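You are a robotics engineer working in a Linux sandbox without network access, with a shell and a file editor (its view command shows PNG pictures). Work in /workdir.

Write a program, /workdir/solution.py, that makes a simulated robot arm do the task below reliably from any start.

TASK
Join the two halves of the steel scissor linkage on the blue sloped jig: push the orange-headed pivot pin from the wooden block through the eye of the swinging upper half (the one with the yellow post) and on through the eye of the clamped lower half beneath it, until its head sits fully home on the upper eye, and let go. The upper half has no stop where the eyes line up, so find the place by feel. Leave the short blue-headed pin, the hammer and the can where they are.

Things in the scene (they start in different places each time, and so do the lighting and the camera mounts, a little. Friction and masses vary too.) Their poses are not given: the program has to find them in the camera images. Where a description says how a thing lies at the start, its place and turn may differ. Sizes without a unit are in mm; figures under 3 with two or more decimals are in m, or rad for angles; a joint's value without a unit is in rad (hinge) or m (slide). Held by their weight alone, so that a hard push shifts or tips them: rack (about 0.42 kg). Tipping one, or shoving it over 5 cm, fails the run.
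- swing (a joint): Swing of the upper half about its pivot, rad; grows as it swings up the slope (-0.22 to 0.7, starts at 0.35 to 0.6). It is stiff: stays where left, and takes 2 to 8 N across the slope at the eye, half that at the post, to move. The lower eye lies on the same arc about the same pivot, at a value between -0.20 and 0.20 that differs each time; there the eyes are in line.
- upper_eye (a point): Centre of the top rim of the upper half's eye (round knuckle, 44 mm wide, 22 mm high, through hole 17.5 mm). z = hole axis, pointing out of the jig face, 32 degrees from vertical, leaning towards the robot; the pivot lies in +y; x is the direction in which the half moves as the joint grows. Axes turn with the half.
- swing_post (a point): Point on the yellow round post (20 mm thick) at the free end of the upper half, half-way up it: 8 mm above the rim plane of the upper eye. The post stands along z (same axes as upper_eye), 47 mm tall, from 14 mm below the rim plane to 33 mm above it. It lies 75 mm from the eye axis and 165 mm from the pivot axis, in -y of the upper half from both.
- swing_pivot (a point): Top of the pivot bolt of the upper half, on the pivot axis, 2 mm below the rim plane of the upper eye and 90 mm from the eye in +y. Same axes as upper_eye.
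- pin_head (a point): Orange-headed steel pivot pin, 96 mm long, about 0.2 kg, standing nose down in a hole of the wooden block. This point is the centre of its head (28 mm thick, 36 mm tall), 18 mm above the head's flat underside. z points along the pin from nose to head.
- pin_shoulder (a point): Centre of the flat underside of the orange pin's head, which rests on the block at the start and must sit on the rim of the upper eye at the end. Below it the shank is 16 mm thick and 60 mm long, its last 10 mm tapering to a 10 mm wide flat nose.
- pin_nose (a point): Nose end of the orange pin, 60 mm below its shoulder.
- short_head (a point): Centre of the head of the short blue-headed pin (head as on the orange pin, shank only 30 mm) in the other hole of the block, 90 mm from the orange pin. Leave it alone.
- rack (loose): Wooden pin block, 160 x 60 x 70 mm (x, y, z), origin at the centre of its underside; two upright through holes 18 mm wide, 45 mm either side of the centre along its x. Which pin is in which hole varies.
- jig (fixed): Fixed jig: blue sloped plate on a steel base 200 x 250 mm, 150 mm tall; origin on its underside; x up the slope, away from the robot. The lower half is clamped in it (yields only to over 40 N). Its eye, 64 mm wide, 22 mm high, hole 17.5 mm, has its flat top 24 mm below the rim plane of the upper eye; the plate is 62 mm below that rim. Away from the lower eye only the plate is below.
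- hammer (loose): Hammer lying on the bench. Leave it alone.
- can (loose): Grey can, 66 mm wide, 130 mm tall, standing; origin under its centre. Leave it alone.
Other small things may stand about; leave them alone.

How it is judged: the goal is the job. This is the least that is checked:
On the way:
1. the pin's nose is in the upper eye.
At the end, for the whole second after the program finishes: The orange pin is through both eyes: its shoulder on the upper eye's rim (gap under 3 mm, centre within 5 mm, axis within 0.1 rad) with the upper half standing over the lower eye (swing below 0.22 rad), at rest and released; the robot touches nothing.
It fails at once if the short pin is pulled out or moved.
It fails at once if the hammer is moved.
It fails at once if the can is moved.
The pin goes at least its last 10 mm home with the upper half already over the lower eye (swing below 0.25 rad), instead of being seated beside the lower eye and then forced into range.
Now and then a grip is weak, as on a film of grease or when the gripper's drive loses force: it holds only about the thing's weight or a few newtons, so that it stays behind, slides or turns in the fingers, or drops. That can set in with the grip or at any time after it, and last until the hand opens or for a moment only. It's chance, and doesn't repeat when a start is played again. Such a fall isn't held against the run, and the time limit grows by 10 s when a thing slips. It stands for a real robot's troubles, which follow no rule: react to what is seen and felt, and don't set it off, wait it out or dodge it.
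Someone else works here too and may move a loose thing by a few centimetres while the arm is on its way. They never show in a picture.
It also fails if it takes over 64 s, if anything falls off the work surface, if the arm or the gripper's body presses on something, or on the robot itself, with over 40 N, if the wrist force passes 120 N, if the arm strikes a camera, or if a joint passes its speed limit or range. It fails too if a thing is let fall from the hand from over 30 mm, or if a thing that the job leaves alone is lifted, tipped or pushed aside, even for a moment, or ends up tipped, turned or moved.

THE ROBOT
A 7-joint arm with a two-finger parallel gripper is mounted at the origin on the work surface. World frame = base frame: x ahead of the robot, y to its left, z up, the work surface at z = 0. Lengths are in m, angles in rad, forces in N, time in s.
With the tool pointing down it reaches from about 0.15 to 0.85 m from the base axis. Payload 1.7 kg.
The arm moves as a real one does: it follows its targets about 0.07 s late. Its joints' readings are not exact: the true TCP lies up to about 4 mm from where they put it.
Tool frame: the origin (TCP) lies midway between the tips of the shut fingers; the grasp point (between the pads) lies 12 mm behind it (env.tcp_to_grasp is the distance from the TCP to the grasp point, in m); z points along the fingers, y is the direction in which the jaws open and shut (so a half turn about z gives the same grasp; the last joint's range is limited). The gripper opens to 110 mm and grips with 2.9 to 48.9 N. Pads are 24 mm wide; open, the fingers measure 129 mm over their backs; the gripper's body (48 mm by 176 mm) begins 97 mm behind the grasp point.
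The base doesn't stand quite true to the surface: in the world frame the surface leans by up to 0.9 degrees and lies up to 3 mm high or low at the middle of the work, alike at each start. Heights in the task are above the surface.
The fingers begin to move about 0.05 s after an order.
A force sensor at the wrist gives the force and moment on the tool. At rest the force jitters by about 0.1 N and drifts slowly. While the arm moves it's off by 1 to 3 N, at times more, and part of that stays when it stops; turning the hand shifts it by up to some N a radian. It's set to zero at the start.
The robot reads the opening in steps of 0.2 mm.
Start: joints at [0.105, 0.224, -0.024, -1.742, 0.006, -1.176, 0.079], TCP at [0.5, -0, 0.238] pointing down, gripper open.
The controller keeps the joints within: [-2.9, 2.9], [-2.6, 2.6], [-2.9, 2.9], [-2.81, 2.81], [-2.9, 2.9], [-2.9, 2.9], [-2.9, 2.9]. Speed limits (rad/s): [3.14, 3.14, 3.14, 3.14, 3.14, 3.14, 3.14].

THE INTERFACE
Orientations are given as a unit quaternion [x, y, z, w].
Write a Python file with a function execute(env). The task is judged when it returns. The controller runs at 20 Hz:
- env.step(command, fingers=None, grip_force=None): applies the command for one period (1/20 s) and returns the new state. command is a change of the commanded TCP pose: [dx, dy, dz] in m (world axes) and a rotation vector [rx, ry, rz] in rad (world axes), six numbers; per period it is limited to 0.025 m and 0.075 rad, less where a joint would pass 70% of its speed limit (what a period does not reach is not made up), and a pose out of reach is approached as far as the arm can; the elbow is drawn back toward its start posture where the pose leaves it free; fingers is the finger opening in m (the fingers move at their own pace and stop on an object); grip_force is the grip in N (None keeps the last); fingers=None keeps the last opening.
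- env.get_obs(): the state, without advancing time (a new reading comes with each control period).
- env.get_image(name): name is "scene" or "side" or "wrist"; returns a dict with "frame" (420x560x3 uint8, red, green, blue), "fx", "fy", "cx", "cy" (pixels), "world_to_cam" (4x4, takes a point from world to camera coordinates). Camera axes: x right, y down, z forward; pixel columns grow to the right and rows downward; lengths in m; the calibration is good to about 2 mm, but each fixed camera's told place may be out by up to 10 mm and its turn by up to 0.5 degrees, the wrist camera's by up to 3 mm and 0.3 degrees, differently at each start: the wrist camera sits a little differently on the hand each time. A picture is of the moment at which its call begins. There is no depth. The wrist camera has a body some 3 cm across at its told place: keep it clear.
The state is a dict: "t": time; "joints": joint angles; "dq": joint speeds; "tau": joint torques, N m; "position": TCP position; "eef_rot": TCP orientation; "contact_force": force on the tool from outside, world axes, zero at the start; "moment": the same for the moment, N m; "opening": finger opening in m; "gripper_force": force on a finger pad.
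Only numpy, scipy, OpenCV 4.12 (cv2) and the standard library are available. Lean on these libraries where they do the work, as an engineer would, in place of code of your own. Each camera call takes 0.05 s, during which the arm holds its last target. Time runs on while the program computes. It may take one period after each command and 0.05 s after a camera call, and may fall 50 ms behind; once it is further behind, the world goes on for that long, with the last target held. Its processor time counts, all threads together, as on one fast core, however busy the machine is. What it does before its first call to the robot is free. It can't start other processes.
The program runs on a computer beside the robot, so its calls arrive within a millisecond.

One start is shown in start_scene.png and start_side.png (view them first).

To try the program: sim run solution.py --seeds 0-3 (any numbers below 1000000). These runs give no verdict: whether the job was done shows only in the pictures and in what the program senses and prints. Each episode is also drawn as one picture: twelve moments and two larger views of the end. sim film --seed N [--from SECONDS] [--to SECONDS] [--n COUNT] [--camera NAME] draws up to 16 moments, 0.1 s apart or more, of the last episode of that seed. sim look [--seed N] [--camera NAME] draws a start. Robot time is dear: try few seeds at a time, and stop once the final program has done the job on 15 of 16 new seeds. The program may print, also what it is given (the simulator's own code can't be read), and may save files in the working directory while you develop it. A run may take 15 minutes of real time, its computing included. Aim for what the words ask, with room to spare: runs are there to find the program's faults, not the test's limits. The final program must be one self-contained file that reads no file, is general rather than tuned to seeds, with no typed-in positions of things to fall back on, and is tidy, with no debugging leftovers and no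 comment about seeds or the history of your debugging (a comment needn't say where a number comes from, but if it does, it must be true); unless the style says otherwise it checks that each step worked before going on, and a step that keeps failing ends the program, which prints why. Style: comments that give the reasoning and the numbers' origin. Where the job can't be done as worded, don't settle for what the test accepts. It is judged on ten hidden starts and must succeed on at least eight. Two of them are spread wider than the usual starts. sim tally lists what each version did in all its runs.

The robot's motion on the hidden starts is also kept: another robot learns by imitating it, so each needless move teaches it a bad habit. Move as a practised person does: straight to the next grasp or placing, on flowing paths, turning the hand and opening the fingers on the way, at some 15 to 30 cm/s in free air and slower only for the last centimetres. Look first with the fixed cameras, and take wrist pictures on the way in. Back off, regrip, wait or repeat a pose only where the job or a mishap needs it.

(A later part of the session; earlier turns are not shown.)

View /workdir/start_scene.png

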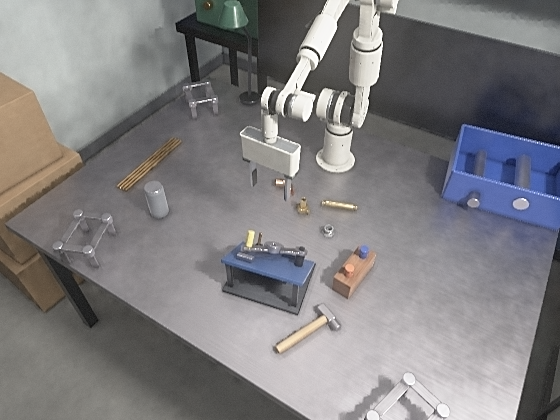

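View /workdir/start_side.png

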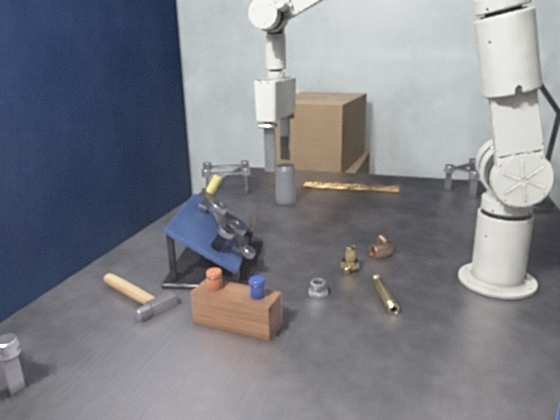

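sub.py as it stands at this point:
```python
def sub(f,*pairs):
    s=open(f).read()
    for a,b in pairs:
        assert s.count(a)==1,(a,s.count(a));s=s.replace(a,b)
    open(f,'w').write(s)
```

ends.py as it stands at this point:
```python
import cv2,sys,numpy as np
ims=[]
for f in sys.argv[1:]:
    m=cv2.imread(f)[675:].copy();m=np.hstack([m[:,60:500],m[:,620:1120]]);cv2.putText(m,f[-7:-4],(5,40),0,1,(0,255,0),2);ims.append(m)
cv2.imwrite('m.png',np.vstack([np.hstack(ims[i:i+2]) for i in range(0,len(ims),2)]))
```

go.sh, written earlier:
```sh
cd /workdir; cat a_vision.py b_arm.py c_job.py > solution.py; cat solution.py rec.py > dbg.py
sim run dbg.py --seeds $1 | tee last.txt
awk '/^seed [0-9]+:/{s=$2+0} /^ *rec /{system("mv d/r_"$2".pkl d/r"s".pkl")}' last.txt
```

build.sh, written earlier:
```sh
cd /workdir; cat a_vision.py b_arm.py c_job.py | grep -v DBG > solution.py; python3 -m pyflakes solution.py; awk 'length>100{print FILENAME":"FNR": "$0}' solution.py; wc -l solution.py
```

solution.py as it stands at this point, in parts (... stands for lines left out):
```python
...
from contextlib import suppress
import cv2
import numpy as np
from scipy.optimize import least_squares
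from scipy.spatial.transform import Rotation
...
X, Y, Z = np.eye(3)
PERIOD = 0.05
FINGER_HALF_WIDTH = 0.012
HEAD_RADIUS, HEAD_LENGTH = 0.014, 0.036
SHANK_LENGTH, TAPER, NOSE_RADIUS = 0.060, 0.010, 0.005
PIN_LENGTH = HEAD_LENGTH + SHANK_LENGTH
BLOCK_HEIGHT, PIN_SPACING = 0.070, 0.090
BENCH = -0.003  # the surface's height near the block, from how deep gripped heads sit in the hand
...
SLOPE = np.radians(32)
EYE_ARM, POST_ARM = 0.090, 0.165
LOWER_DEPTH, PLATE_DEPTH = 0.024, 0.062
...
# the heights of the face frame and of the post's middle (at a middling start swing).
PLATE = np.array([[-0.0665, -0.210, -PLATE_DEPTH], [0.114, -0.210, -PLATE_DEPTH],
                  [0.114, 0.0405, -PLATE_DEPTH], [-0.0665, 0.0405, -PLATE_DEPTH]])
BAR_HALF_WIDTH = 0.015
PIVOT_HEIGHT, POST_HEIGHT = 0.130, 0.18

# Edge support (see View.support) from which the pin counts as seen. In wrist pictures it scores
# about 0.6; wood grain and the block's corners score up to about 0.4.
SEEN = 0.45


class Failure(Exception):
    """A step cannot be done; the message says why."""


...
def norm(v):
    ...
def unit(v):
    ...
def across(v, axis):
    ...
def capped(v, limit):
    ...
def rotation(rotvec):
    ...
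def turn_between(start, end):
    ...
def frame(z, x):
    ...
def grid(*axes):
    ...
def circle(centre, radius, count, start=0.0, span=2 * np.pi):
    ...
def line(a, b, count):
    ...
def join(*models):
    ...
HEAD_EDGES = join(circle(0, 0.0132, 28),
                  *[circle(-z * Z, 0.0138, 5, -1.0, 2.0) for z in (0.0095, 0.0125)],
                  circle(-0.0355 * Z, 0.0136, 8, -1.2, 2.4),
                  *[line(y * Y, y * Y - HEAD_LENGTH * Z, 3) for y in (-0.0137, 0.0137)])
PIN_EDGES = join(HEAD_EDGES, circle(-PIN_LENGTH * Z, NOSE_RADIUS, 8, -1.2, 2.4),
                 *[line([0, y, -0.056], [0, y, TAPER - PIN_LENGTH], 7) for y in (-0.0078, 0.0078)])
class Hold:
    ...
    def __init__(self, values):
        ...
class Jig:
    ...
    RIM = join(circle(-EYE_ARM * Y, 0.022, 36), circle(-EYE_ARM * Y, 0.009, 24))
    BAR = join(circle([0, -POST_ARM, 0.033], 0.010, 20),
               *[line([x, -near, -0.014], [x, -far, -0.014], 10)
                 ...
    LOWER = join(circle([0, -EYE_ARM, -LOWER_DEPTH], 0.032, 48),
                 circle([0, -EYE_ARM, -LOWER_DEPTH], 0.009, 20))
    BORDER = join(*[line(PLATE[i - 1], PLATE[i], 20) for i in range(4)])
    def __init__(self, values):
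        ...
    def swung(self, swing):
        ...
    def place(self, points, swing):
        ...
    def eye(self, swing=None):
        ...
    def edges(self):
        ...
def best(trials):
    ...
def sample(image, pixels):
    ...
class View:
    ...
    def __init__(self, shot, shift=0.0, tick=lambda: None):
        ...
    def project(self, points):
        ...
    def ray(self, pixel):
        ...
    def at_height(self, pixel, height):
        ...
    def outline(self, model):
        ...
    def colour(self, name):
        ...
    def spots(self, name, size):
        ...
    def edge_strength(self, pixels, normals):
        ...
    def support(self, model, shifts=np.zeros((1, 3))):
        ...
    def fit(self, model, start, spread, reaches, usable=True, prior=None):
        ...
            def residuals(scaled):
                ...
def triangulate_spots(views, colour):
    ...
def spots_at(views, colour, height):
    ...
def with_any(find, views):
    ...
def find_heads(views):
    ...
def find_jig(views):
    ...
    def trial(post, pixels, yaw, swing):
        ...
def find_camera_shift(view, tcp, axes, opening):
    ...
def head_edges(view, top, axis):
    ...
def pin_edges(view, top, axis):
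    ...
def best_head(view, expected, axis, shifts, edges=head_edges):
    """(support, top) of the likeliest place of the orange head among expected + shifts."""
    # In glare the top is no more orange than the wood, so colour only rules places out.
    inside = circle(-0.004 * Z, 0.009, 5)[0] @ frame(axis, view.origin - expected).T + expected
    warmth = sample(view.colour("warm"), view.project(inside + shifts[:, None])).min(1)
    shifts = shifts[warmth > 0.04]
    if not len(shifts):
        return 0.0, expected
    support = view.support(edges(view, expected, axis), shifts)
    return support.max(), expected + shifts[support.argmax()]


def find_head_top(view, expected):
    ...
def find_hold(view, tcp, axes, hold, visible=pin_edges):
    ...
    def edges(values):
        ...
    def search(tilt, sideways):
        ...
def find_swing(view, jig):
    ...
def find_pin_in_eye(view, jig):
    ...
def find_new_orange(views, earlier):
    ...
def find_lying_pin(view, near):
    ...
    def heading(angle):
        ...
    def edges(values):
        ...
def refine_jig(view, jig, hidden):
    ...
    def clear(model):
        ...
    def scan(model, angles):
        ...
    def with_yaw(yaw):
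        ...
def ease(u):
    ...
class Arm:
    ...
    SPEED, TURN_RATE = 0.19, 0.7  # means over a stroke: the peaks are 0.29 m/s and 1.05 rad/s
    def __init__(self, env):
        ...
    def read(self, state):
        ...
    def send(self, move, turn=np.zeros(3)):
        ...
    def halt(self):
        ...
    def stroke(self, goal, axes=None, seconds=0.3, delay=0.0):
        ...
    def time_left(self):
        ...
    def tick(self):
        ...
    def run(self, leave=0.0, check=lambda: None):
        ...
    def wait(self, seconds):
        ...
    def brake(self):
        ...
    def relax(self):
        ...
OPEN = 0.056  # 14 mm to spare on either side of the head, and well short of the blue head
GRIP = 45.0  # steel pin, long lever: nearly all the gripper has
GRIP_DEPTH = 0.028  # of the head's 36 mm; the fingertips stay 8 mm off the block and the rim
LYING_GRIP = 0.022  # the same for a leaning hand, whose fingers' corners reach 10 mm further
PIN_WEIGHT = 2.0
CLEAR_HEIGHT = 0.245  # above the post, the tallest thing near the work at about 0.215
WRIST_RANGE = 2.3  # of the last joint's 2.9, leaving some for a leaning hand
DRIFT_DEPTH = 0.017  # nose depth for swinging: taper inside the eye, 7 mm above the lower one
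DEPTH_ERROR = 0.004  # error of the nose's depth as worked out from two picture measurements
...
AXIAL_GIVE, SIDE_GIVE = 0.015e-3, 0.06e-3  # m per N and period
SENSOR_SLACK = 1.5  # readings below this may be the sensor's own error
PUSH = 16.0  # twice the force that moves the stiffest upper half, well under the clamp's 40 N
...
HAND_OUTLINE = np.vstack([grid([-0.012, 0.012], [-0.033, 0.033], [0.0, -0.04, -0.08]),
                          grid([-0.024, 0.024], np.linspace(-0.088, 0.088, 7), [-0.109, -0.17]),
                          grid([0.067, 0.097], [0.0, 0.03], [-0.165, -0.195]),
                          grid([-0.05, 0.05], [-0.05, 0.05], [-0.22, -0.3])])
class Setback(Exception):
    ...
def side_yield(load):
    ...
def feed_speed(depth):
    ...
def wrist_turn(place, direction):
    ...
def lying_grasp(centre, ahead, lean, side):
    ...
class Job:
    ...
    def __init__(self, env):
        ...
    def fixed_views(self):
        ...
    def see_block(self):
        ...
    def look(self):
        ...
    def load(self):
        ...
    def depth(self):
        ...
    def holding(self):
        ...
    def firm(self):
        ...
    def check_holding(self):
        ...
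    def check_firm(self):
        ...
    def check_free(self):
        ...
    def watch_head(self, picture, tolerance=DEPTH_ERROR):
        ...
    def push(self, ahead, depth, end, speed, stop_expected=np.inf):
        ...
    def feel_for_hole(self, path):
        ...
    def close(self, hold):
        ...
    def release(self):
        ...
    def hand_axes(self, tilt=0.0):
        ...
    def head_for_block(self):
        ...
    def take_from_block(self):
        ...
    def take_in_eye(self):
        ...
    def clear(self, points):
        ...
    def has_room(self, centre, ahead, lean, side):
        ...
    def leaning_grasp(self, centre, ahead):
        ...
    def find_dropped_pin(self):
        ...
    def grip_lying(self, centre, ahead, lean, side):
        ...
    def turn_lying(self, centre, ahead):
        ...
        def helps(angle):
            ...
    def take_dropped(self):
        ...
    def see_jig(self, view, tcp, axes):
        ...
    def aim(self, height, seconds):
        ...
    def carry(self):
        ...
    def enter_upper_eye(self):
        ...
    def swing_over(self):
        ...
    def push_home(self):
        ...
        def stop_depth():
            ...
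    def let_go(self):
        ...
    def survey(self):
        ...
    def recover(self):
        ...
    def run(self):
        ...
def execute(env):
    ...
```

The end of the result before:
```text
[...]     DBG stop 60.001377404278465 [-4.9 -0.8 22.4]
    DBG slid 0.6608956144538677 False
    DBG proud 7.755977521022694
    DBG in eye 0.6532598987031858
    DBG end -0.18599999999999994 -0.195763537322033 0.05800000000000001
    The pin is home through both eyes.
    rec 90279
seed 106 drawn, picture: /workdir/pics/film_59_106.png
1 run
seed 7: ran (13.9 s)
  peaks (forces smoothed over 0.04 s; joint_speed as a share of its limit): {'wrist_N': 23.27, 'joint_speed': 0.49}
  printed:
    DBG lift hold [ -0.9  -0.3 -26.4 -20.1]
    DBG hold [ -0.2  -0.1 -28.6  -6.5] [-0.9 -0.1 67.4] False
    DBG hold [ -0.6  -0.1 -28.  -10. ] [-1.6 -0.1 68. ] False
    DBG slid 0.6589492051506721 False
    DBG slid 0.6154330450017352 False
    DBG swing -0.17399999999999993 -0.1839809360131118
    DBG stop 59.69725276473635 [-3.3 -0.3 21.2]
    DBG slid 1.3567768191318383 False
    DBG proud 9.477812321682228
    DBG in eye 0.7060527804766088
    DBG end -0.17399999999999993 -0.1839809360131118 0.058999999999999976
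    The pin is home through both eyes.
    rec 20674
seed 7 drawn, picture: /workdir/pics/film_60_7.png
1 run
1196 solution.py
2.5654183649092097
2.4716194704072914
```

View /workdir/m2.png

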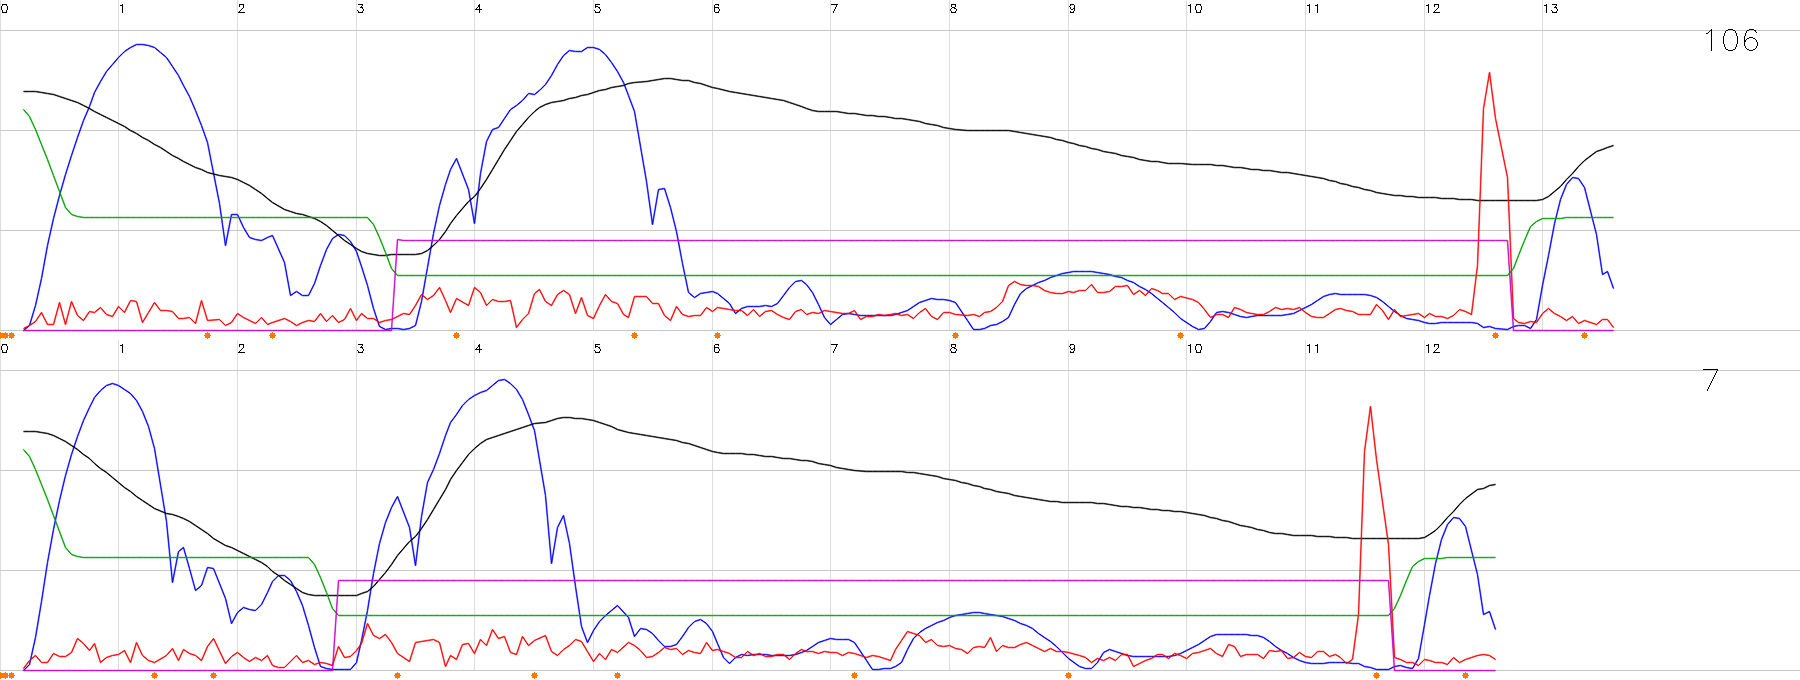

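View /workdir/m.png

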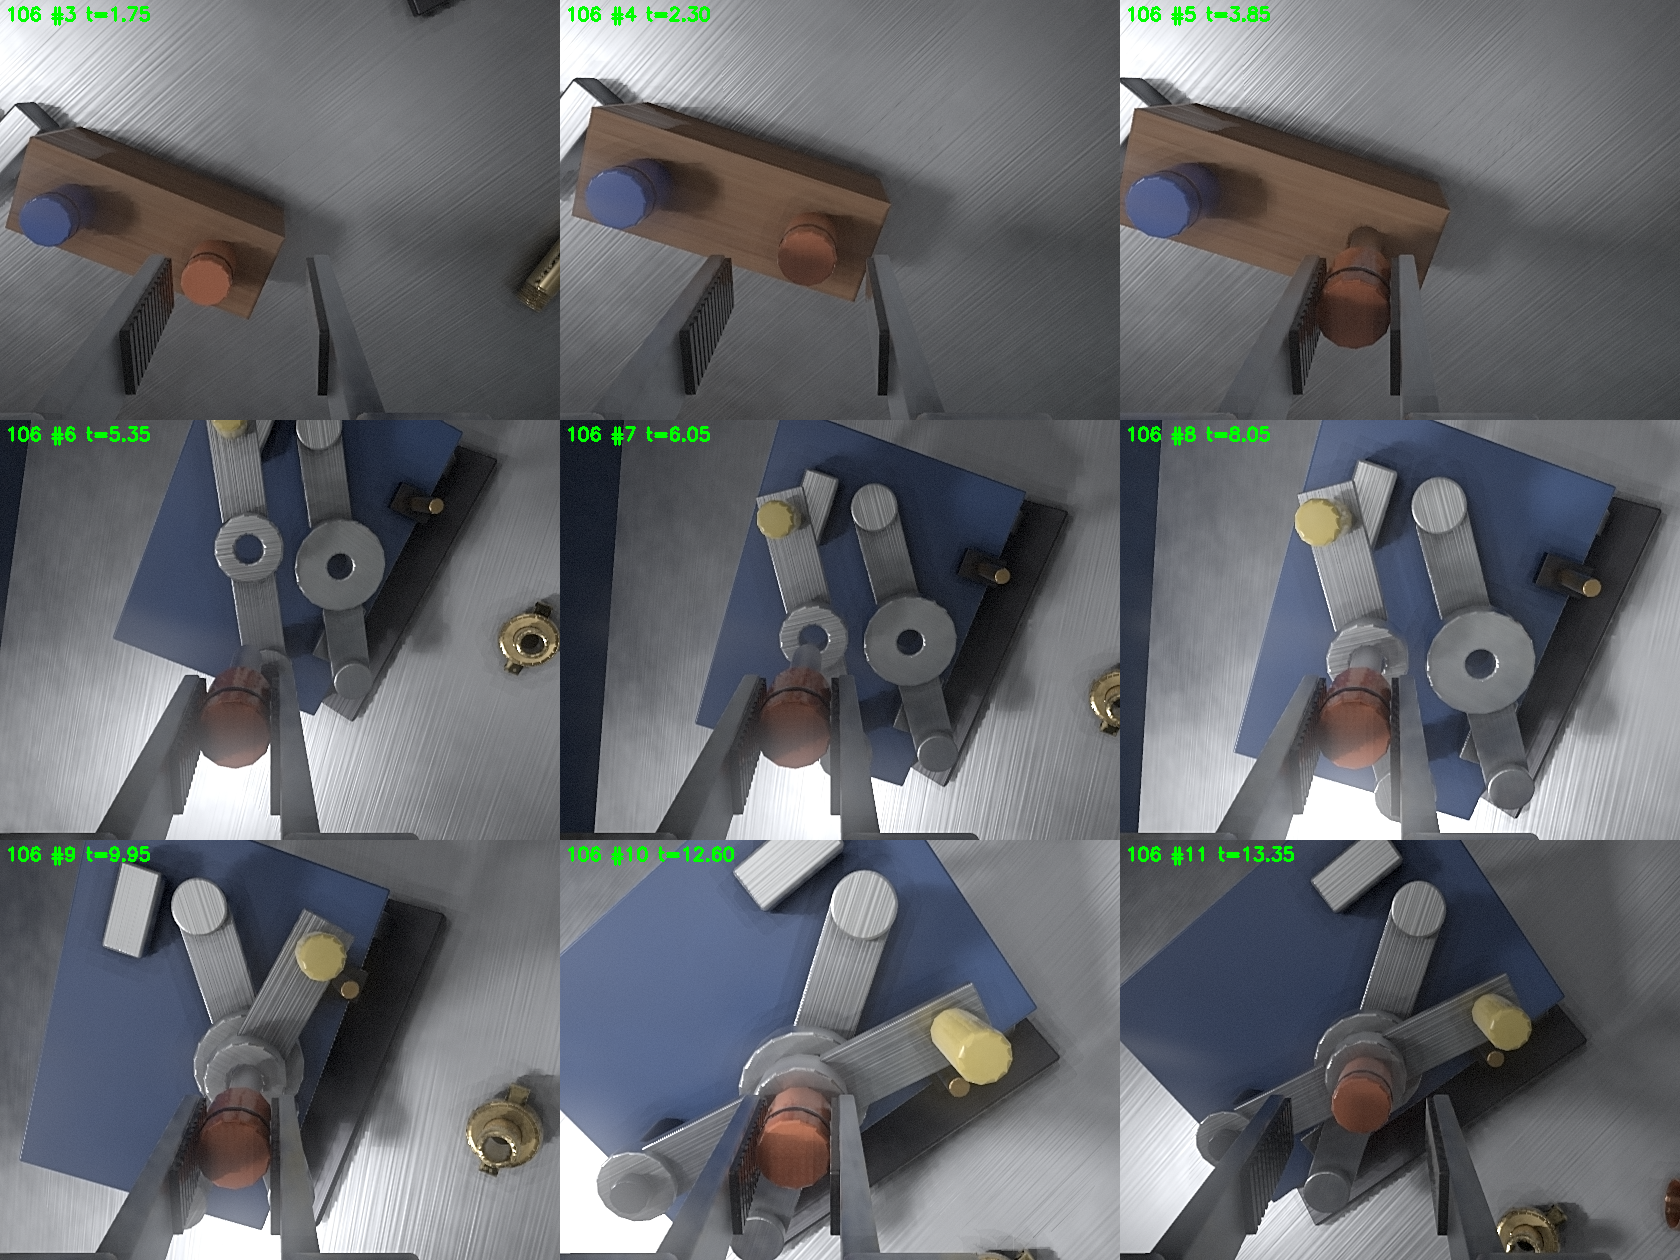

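```bash
cd /workdir; sed -i 's/m=len(e.Q);/J.in_eye=True;m=len(e.Q);/; s/r\[2\]>2.6 or/r[2]>2.72 or/' sweep.py; python3 sweep.py | grep '<<<'; cat > t8.py <<'E'
from solution import *
import solution,pickle
np.set_printoptions(precision=2,suppress=True,linewidth=200)
Q=lambda o:Rotation.from_quat(o['eef_rot']).as_matrix()
solution.SEEN=0.01
for i in list(range(12))+[1012,1013,106]:
    S,L=pickle.load(open(f'd/r{i}.pkl','rb'));o=S[2][1];sh=find_camera_shift(View(S[2][2]),o['position'],Q(o),o['opening'])
    h=find_heads([View(S[k][2]) for k in(0,1)])[0];A=[];B=[];W=[];Rv=[]
    for n,o,d in S[3:]:
        if n!='wrist':continue
        R=Q(o);v=View(d,R@sh)
        if o['opening']>.05 and R[2,2]<-.99:
            t=find_head_top(v,h);A.append(v.support(head_edges(v,t,Z))[0])
            G=grid(*[np.arange(-.055,.055,.0012)]*2,[0]);G=G[np.linalg.norm(G,axis=1)>.012];s,p=best_head(v,t,Z,G);p=v.fit(lambda x:head_edges(v,x,Z),p,[.004,.004,.0007],(3,2))[0];Rv.append(v.support(head_edges(v,p,Z))[0])
        elif o['opening']<.03:
            vis=pin_edges if len(B)<3 else head_edges
            H=find_hold(v,o['position'],R,Hold([0,0,-.028,0]),vis)
            if H is None:B.append(0);H=Hold([0,0,-.028,0])
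            else:B.append(v.support(vis(v,o['position']+R@H.top,-R@H.ahead))[0])
            W.append(sample(v.colour('warm'),v.project((circle(.004*Z,.009,8)[:1]+H.top)@R.T+o['position'])).min())
    print(i,'block',np.array(A),'rival',np.array(Rv),'hand',np.array(B),'warm',np.array(W))
E
python3 t8.py
```

```text
0.42 0.17 0.1 -0.09 [ 2.03  2.19  2.47  0.08 -1.25 -0.08 -2.66  1.07  2.74 -0.44] <<<
0.58 0.17 -0.45 -0.6 [ 2.51  2.68  2.72  0.08 -0.83 -0.43 -2.18  0.92  1.19 -0.64] <<<
0 block [0.65 0.64] rival [0.31 0.38] hand [0.57 0.62 0.57] warm [0.17 0.16 0.16]
1 block [0.63 0.56] rival [0.25 0.24] hand [0.58 0.61 0.62] warm [0.2  0.2  0.21]
2 block [0.63 0.63] rival [0.31 0.34] hand [0.6  0.6  0.59] warm [0.19 0.17 0.17]
3 block [0.66 0.68] rival [0.34 0.31] hand [0.58 0.6  0.57] warm [0.18 0.18 0.17]
4 block [0.61 0.54] rival [0.32 0.24] hand [0.55 0.54 0.57] warm [0.14 0.17 0.17]
5 block [0.64 0.67 0.63 0.65] rival [0.25 0.27 0.33 0.29] hand [0.59 0.56 0.6 ] warm [0.21 0.19 0.18]
6 block [0.68 0.65] rival [0.33 0.37] hand [0.68 0.7  0.69] warm [0.15 0.13 0.13]
7 block [0.63 0.64] rival [0.36 0.33] hand [0.59 0.58 0.63 0.69 0.69 0.66] warm [0.19 0.16 0.17 0.16 0.16 0.19]
8 block [0.67 0.67] rival [0.35 0.22] hand [0.54 0.57 0.63] warm [0.16 0.16 0.16]
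9 block [0.58 0.6 ] rival [0.19 0.21] hand [0.53 0.55 0.54] warm [0.15 0.12 0.15]
10 block [0.64 0.63] rival [0.34 0.36] hand [0.54 0.54 0.53] warm [0.18 0.17 0.16]
11 block [0.52 0.59] rival [0.3  0.31] hand [0.59 0.6  0.58] warm [0.2  0.19 0.19]
1012 block [0.29 0.58 0.54] rival [0.25 0.32 0.32] hand [0.61 0.64 0.6  0.71 0.73] warm [0.18 0.19 0.19 0.19 0.18]
1013 block [0.61 0.63] rival [0.29 0.25] hand [0.54 0.61 0.59 0.7  0.69] warm [0.15 0.13 0.15 0.16 0.19]
106 block [0.6  0.52] rival [0.27 0.27] hand [0.53 0.25 0.48 0.61 0.62 0.66] warm [0.13 0.04 0.02 0.05 0.08 0.18]
```

```bash
cd /workdir; python3 - <<'E'
from sub import sub
sub('a_vision.py',("shifts[:, None])).min(1)","shifts[:, None])).mean(1)"),("SEEN = 0.45","SEEN = 0.43"),("# about 0.6; wood","# 0.5 to 0.7; wood"))
E
sh build.sh; python3 t8.py | cut -c1-110; md5sum solution.py; sim run solution.py --seeds 200-207 | tee f1.txt | grep -v -e drawn -e printed; python3 ends.py $(grep -o '/workdir/pics/.*png' f1.txt)
```

View /workdir/m.png

```text
1196 solution.py
0 block [0.65 0.64] rival [0.31 0.38] hand [0.57 0.62 0.57] warm [0.17 0.16 0.16]
1 block [0.63 0.56] rival [0.25 0.24] hand [0.58 0.61 0.62] warm [0.2  0.2  0.21]
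2 block [0.63 0.63] rival [0.31 0.34] hand [0.6  0.6  0.59] warm [0.19 0.17 0.17]
3 block [0.66 0.68] rival [0.33 0.31] hand [0.58 0.6  0.57] warm [0.18 0.18 0.17]
4 block [0.61 0.54] rival [0.32 0.24] hand [0.55 0.54 0.57] warm [0.14 0.17 0.17]
5 block [0.64 0.67 0.63 0.65] rival [0.25 0.27 0.33 0.29] hand [0.59 0.56 0.6 ] warm [0.21 0.19 0.18]
6 block [0.68 0.65] rival [0.33 0.37] hand [0.68 0.7  0.69] warm [0.15 0.13 0.13]
7 block [0.63 0.64] rival [0.35 0.33] hand [0.59 0.58 0.63 0.69 0.69 0.66] warm [0.19 0.16 0.17 0.16 0.16 0.19
8 block [0.67 0.67] rival [0.35 0.21] hand [0.54 0.57 0.63] warm [0.16 0.16 0.16]
9 block [0.58 0.6 ] rival [0.19 0.21] hand [0.53 0.55 0.54] warm [0.15 0.12 0.15]
10 block [0.64 0.63] rival [0.34 0.36] hand [0.54 0.54 0.53] warm [0.18 0.17 0.16]
11 block [0.52 0.59] rival [0.3  0.31] hand [0.59 0.6  0.58] warm [0.2  0.19 0.19]
1012 block [0.26 0.58 0.54] rival [0.26 0.32 0.32] hand [0.61 0.64 0.6  0.71 0.73] warm [0.18 0.19 0.19 0.19 0
1013 block [0.61 0.63] rival [0.29 0.22] hand [0.54 0.61 0.59 0.7  0.69] warm [0.15 0.13 0.15 0.16 0.19]
106 block [0.6  0.52] rival [0.27 0.27] hand [0.53 0.43 0.48 0.61 0.62 0.66] warm [0.13 0.02 0.02 0.05 0.08 0.
9bcf2f3552e48032790f77776c9ac7e3  solution.py
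seed 200: ran (14.95 s)
  peaks (forces smoothed over 0.04 s; joint_speed as a share of its limit): {'wrist_N': 13.72, 'joint_speed': 0.33}
    The pin is home through both eyes.
seed 201: ran (15.55 s)
  peaks (forces smoothed over 0.04 s; joint_speed as a share of its limit): {'wrist_N': 16.44, 'joint_speed': 0.34}
    The pin is home through both eyes.
seed 202: ran (13.85 s)
  peaks (forces smoothed over 0.04 s; joint_speed as a share of its limit): {'wrist_N': 12.94, 'joint_speed': 0.35}
    The pin is home through both eyes.
seed 203: ran (15.3 s)
  peaks (forces smoothed over 0.04 s; joint_speed as a share of its limit): {'wrist_N': 12.65, 'joint_speed': 0.41}
    The pin is home through both eyes.
seed 204: ran (13.55 s)
  peaks (forces smoothed over 0.04 s; joint_speed as a share of its limit): {'wrist_N': 15.97, 'joint_speed': 0.49}
    The pin is home through both eyes.
seed 205: ran (15.05 s)
  peaks (forces smoothed over 0.04 s; joint_speed as a share of its limit): {'wrist_N': 18.89, 'joint_speed': 0.35}
    The pin is home through both eyes.
seed 206: ran (20.0 s)
  peaks (forces smoothed over 0.04 s; joint_speed as a share of its limit): {'wrist_N': 22.28, 'joint_speed': 0.33}
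    Setback at 13.3 s: no solid stop at home (the hand went in 66 mm).
    Setback at 15.8 s: no solid stop at home (the hand went in 66 mm).
    The pin is home through both eyes.
seed 207: ran (13.45 s)
  peaks (forces smoothed over 0.04 s; joint_speed as a share of its limit): {'wrist_N': 15.37, 'joint_speed': 0.39}
    The pin is home through both eyes.
8 run
```

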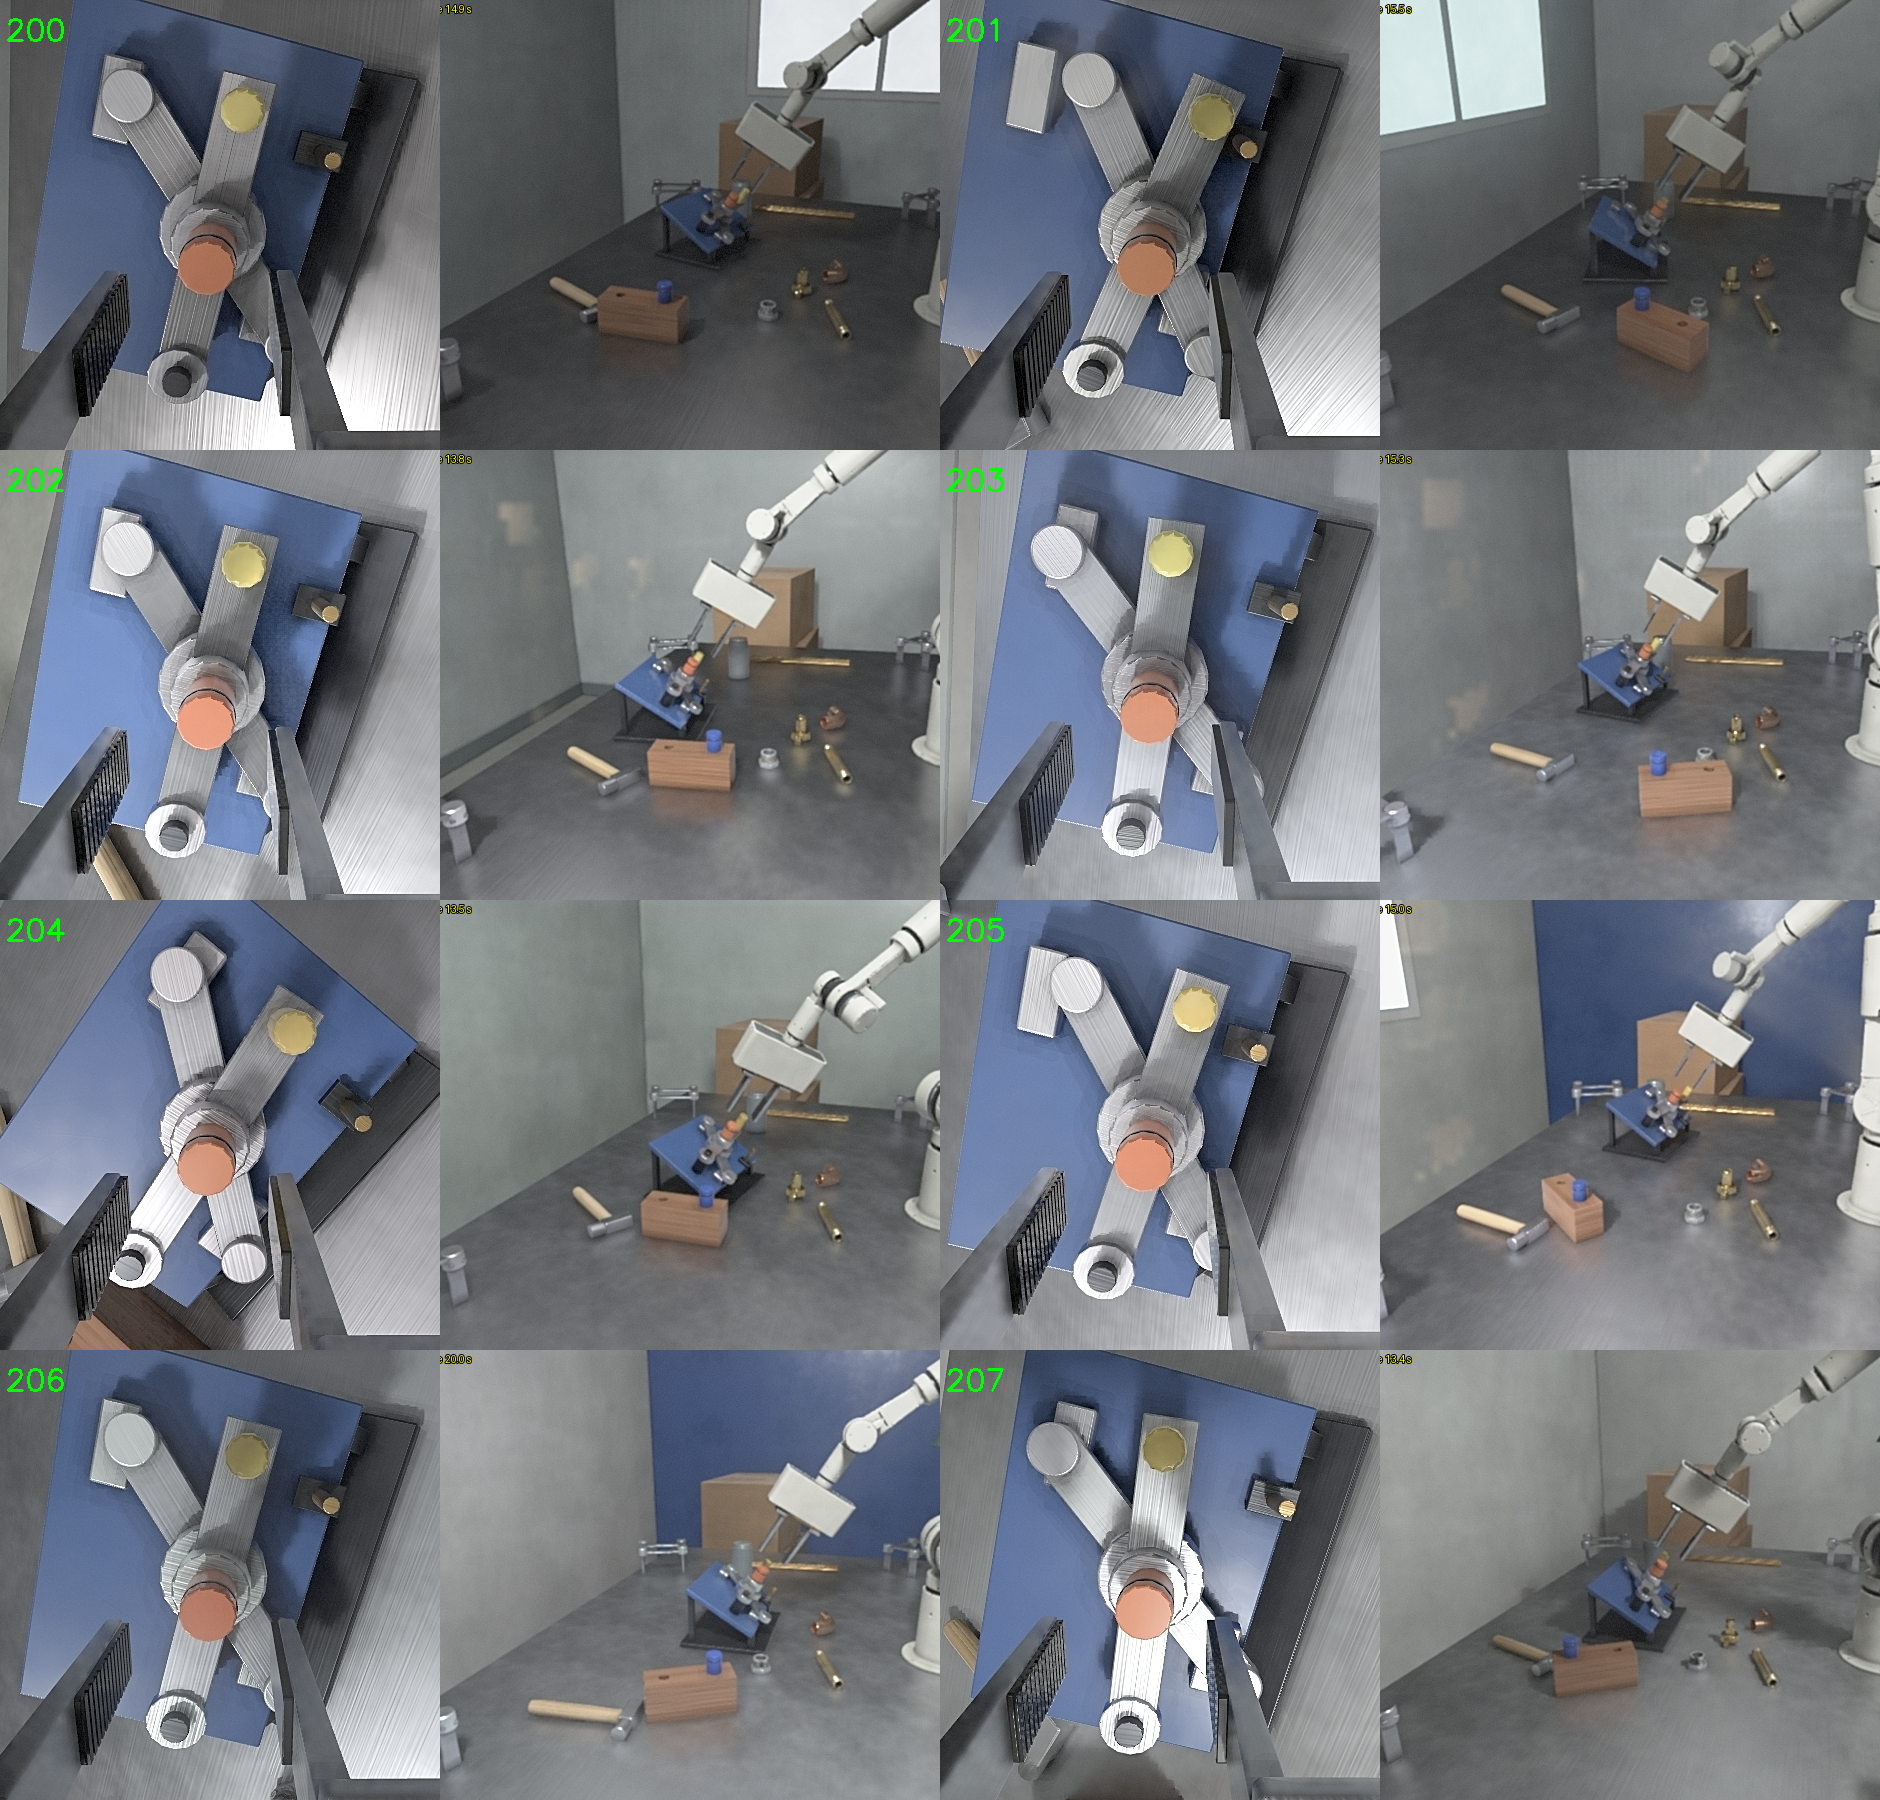

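```bash
cd /workdir; sh go.sh 206 | grep -v -e 'DBG top' -e 'DBG jig'; sh build.sh; md5sum solution.py; sim run solution.py --seeds 208-215 | tee f2.txt | grep -v -e drawn -e printed; python3 ends.py $(grep -o '/workdir/pics/.*png' f2.txt)
```

View /workdir/m.png

```text
seed 206: ran (14.6 s)
  peaks (forces smoothed over 0.04 s; joint_speed as a share of its limit): {'wrist_N': 24.34, 'joint_speed': 0.33}
  printed:
    DBG lift hold [ -1.   -0.4 -27.2 -12.5]
    DBG hold [  0.2  -0.2 -29.1 -13.8] [-1.1 -0.2 66.9] False
    DBG hold [ -0.6  -0.5 -27.9  -9.8] [-1.5 -0.5 68.1] False
    DBG slid 0.43751674037922966 False
    DBG slid -0.3128998507710711 False
    DBG swing -0.011999999999999789 -0.018794152468100067
    DBG stop 59.91548229715505 [-2.   2.8 23.7]
    DBG slid 0.47088161130037465 False
    DBG proud 8.304064963601009
    DBG in eye 0.6858766549026197
    DBG end -0.017999999999999794 -0.018794152468100067 0.05900000000000001
    The pin is home through both eyes.
    rec 4923
seed 206 drawn, picture: /workdir/pics/film_69_206.png
1 run
1196 solution.py
9bcf2f3552e48032790f77776c9ac7e3  solution.py
seed 208: ran (14.1 s)
  peaks (forces smoothed over 0.04 s; joint_speed as a share of its limit): {'wrist_N': 16.81, 'joint_speed': 0.42}
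    The pin is home through both eyes.
seed 209: ran (14.85 s)
  peaks (forces smoothed over 0.04 s; joint_speed as a share of its limit): {'wrist_N': 11.99, 'joint_speed': 0.32}
    The pin is home through both eyes.
seed 210: ran (15.45 s)
  peaks (forces smoothed over 0.04 s; joint_speed as a share of its limit): {'wrist_N': 21.77, 'joint_speed': 0.31}
    The pin is home through both eyes.
seed 211: ran (15.4 s)
  peaks (forces smoothed over 0.04 s; joint_speed as a share of its limit): {'wrist_N': 31.51, 'joint_speed': 0.36}
    The pin is home through both eyes.
seed 212: ran (15.25 s)
  peaks (forces smoothed over 0.04 s; joint_speed as a share of its limit): {'wrist_N': 20.23, 'joint_speed': 0.33}
    The pin is home through both eyes.
seed 213: ran (13.25 s)
  peaks (forces smoothed over 0.04 s; joint_speed as a share of its limit): {'wrist_N': 16.13, 'joint_speed': 0.4}
    The pin is home through both eyes.
seed 214: ran (14.15 s)
  peaks (forces smoothed over 0.04 s; joint_speed as a share of its limit): {'wrist_N': 17.97, 'joint_speed': 0.27}
    The pin is home through both eyes.
seed 215: ran (15.55 s)
  peaks (forces smoothed over 0.04 s; joint_speed as a share of its limit): {'wrist_N': 17.1, 'joint_speed': 0.31}
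    The pin is home through both eyes.
8 run
```

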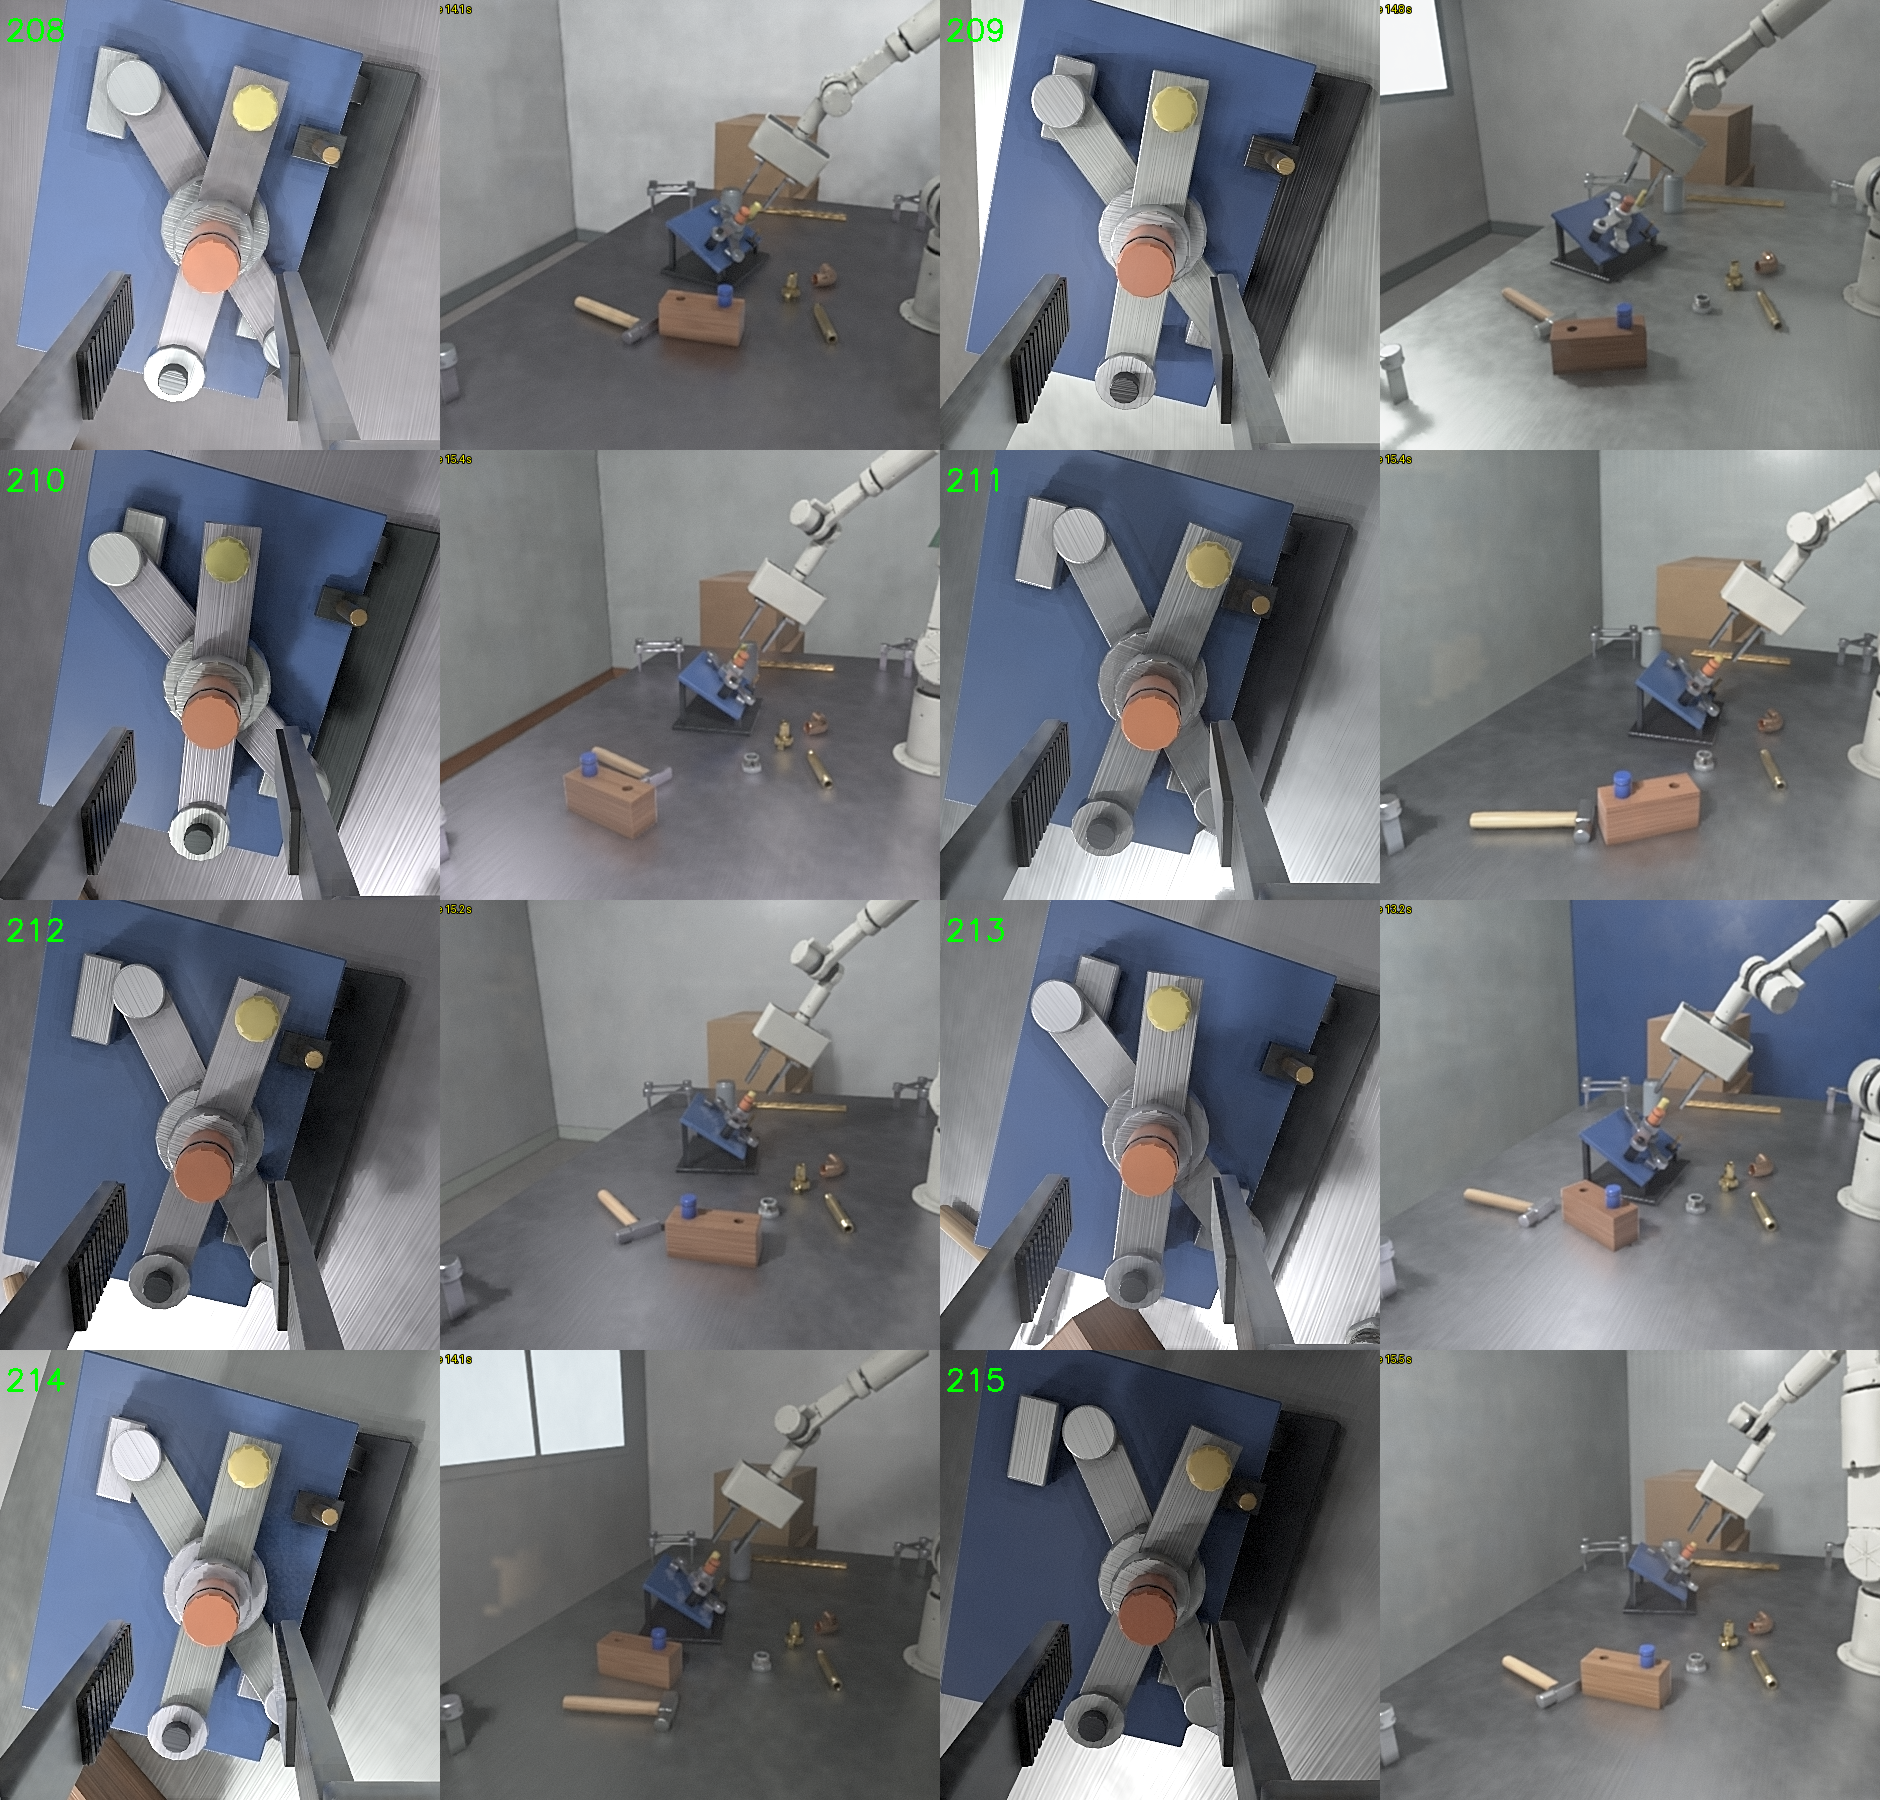

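```bash
cd /workdir; md5sum solution.py; grep -n -i -E 'dbg|seed|pickle|open\(|^import|^from' solution.py; sim tally | tail -12; mkdir -p dev; for f in *.py *.sh *.txt m*.png g.npy d; do [ $f = solution.py ] || mv $f dev/; done; rm -rf __pycache__; ls
```

```text
9bcf2f3552e48032790f77776c9ac7e3  solution.py
10:from contextlib import suppress
12:import cv2
13:import numpy as np
14:from scipy.optimize import least_squares
15:from scipy.spatial.transform import Rotation
version 22, fault.py: 1 runs, on seeds 1; peak wrist force 18 N, highest fall 0 mm, largest shift of a thing to be left alone 0 mm
version 23, fault.py: 1 runs, on seeds 6; peak wrist force 14 N, highest fall 0 mm, largest shift of a thing to be left alone 0 mm
version 24, fault.py: 1 runs, on seeds 0; peak wrist force 4 N, highest fall 85 mm, largest shift of a thing to be left alone 0 mm
version 25, fault.py: 1 runs, on seeds 12; peak wrist force 14 N, highest fall 0 mm, largest shift of a thing to be left alone 1 mm
version 26, fault.py: 1 runs, on seeds 13; peak wrist force 20 N, highest fall 0 mm, largest shift of a thing to be left alone 0 mm
version 27, fault.py: 1 runs, on seeds 0; peak wrist force 13 N, highest fall 79 mm, largest shift of a thing to be left alone 0 mm
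version 28, solution.py: 8 runs, on seeds 100-107; peak wrist force 33 N, highest fall 0 mm, largest shift of a thing to be left alone 1 mm
version 29, dbg.py: 1 runs, on seeds 106; peak wrist force 27 N, highest fall 0 mm, largest shift of a thing to be left alone 0 mm
version 30, probe.py: 3 runs, on seeds 2-4; peak wrist force 8 N, highest fall 0 mm, largest shift of a thing to be left alone 0 mm
version 31, dbg.py: 2 runs, on seeds 7,106; peak wrist force 24 N, highest fall 0 mm, largest shift of a thing to be left alone 0 mm
version 32, solution.py as it stands: 16 runs, on seeds 200-215; peak wrist force 32 N, highest fall 0 mm, largest shift of a thing to be left alone 1 mm
version 33, dbg.py: 1 runs, on seeds 206; peak wrist force 24 N, highest fall 0 mm, largest shift of a thing to be left alone 0 mm
dev
pics
solution.py
start_scene.png
start_side.png
```

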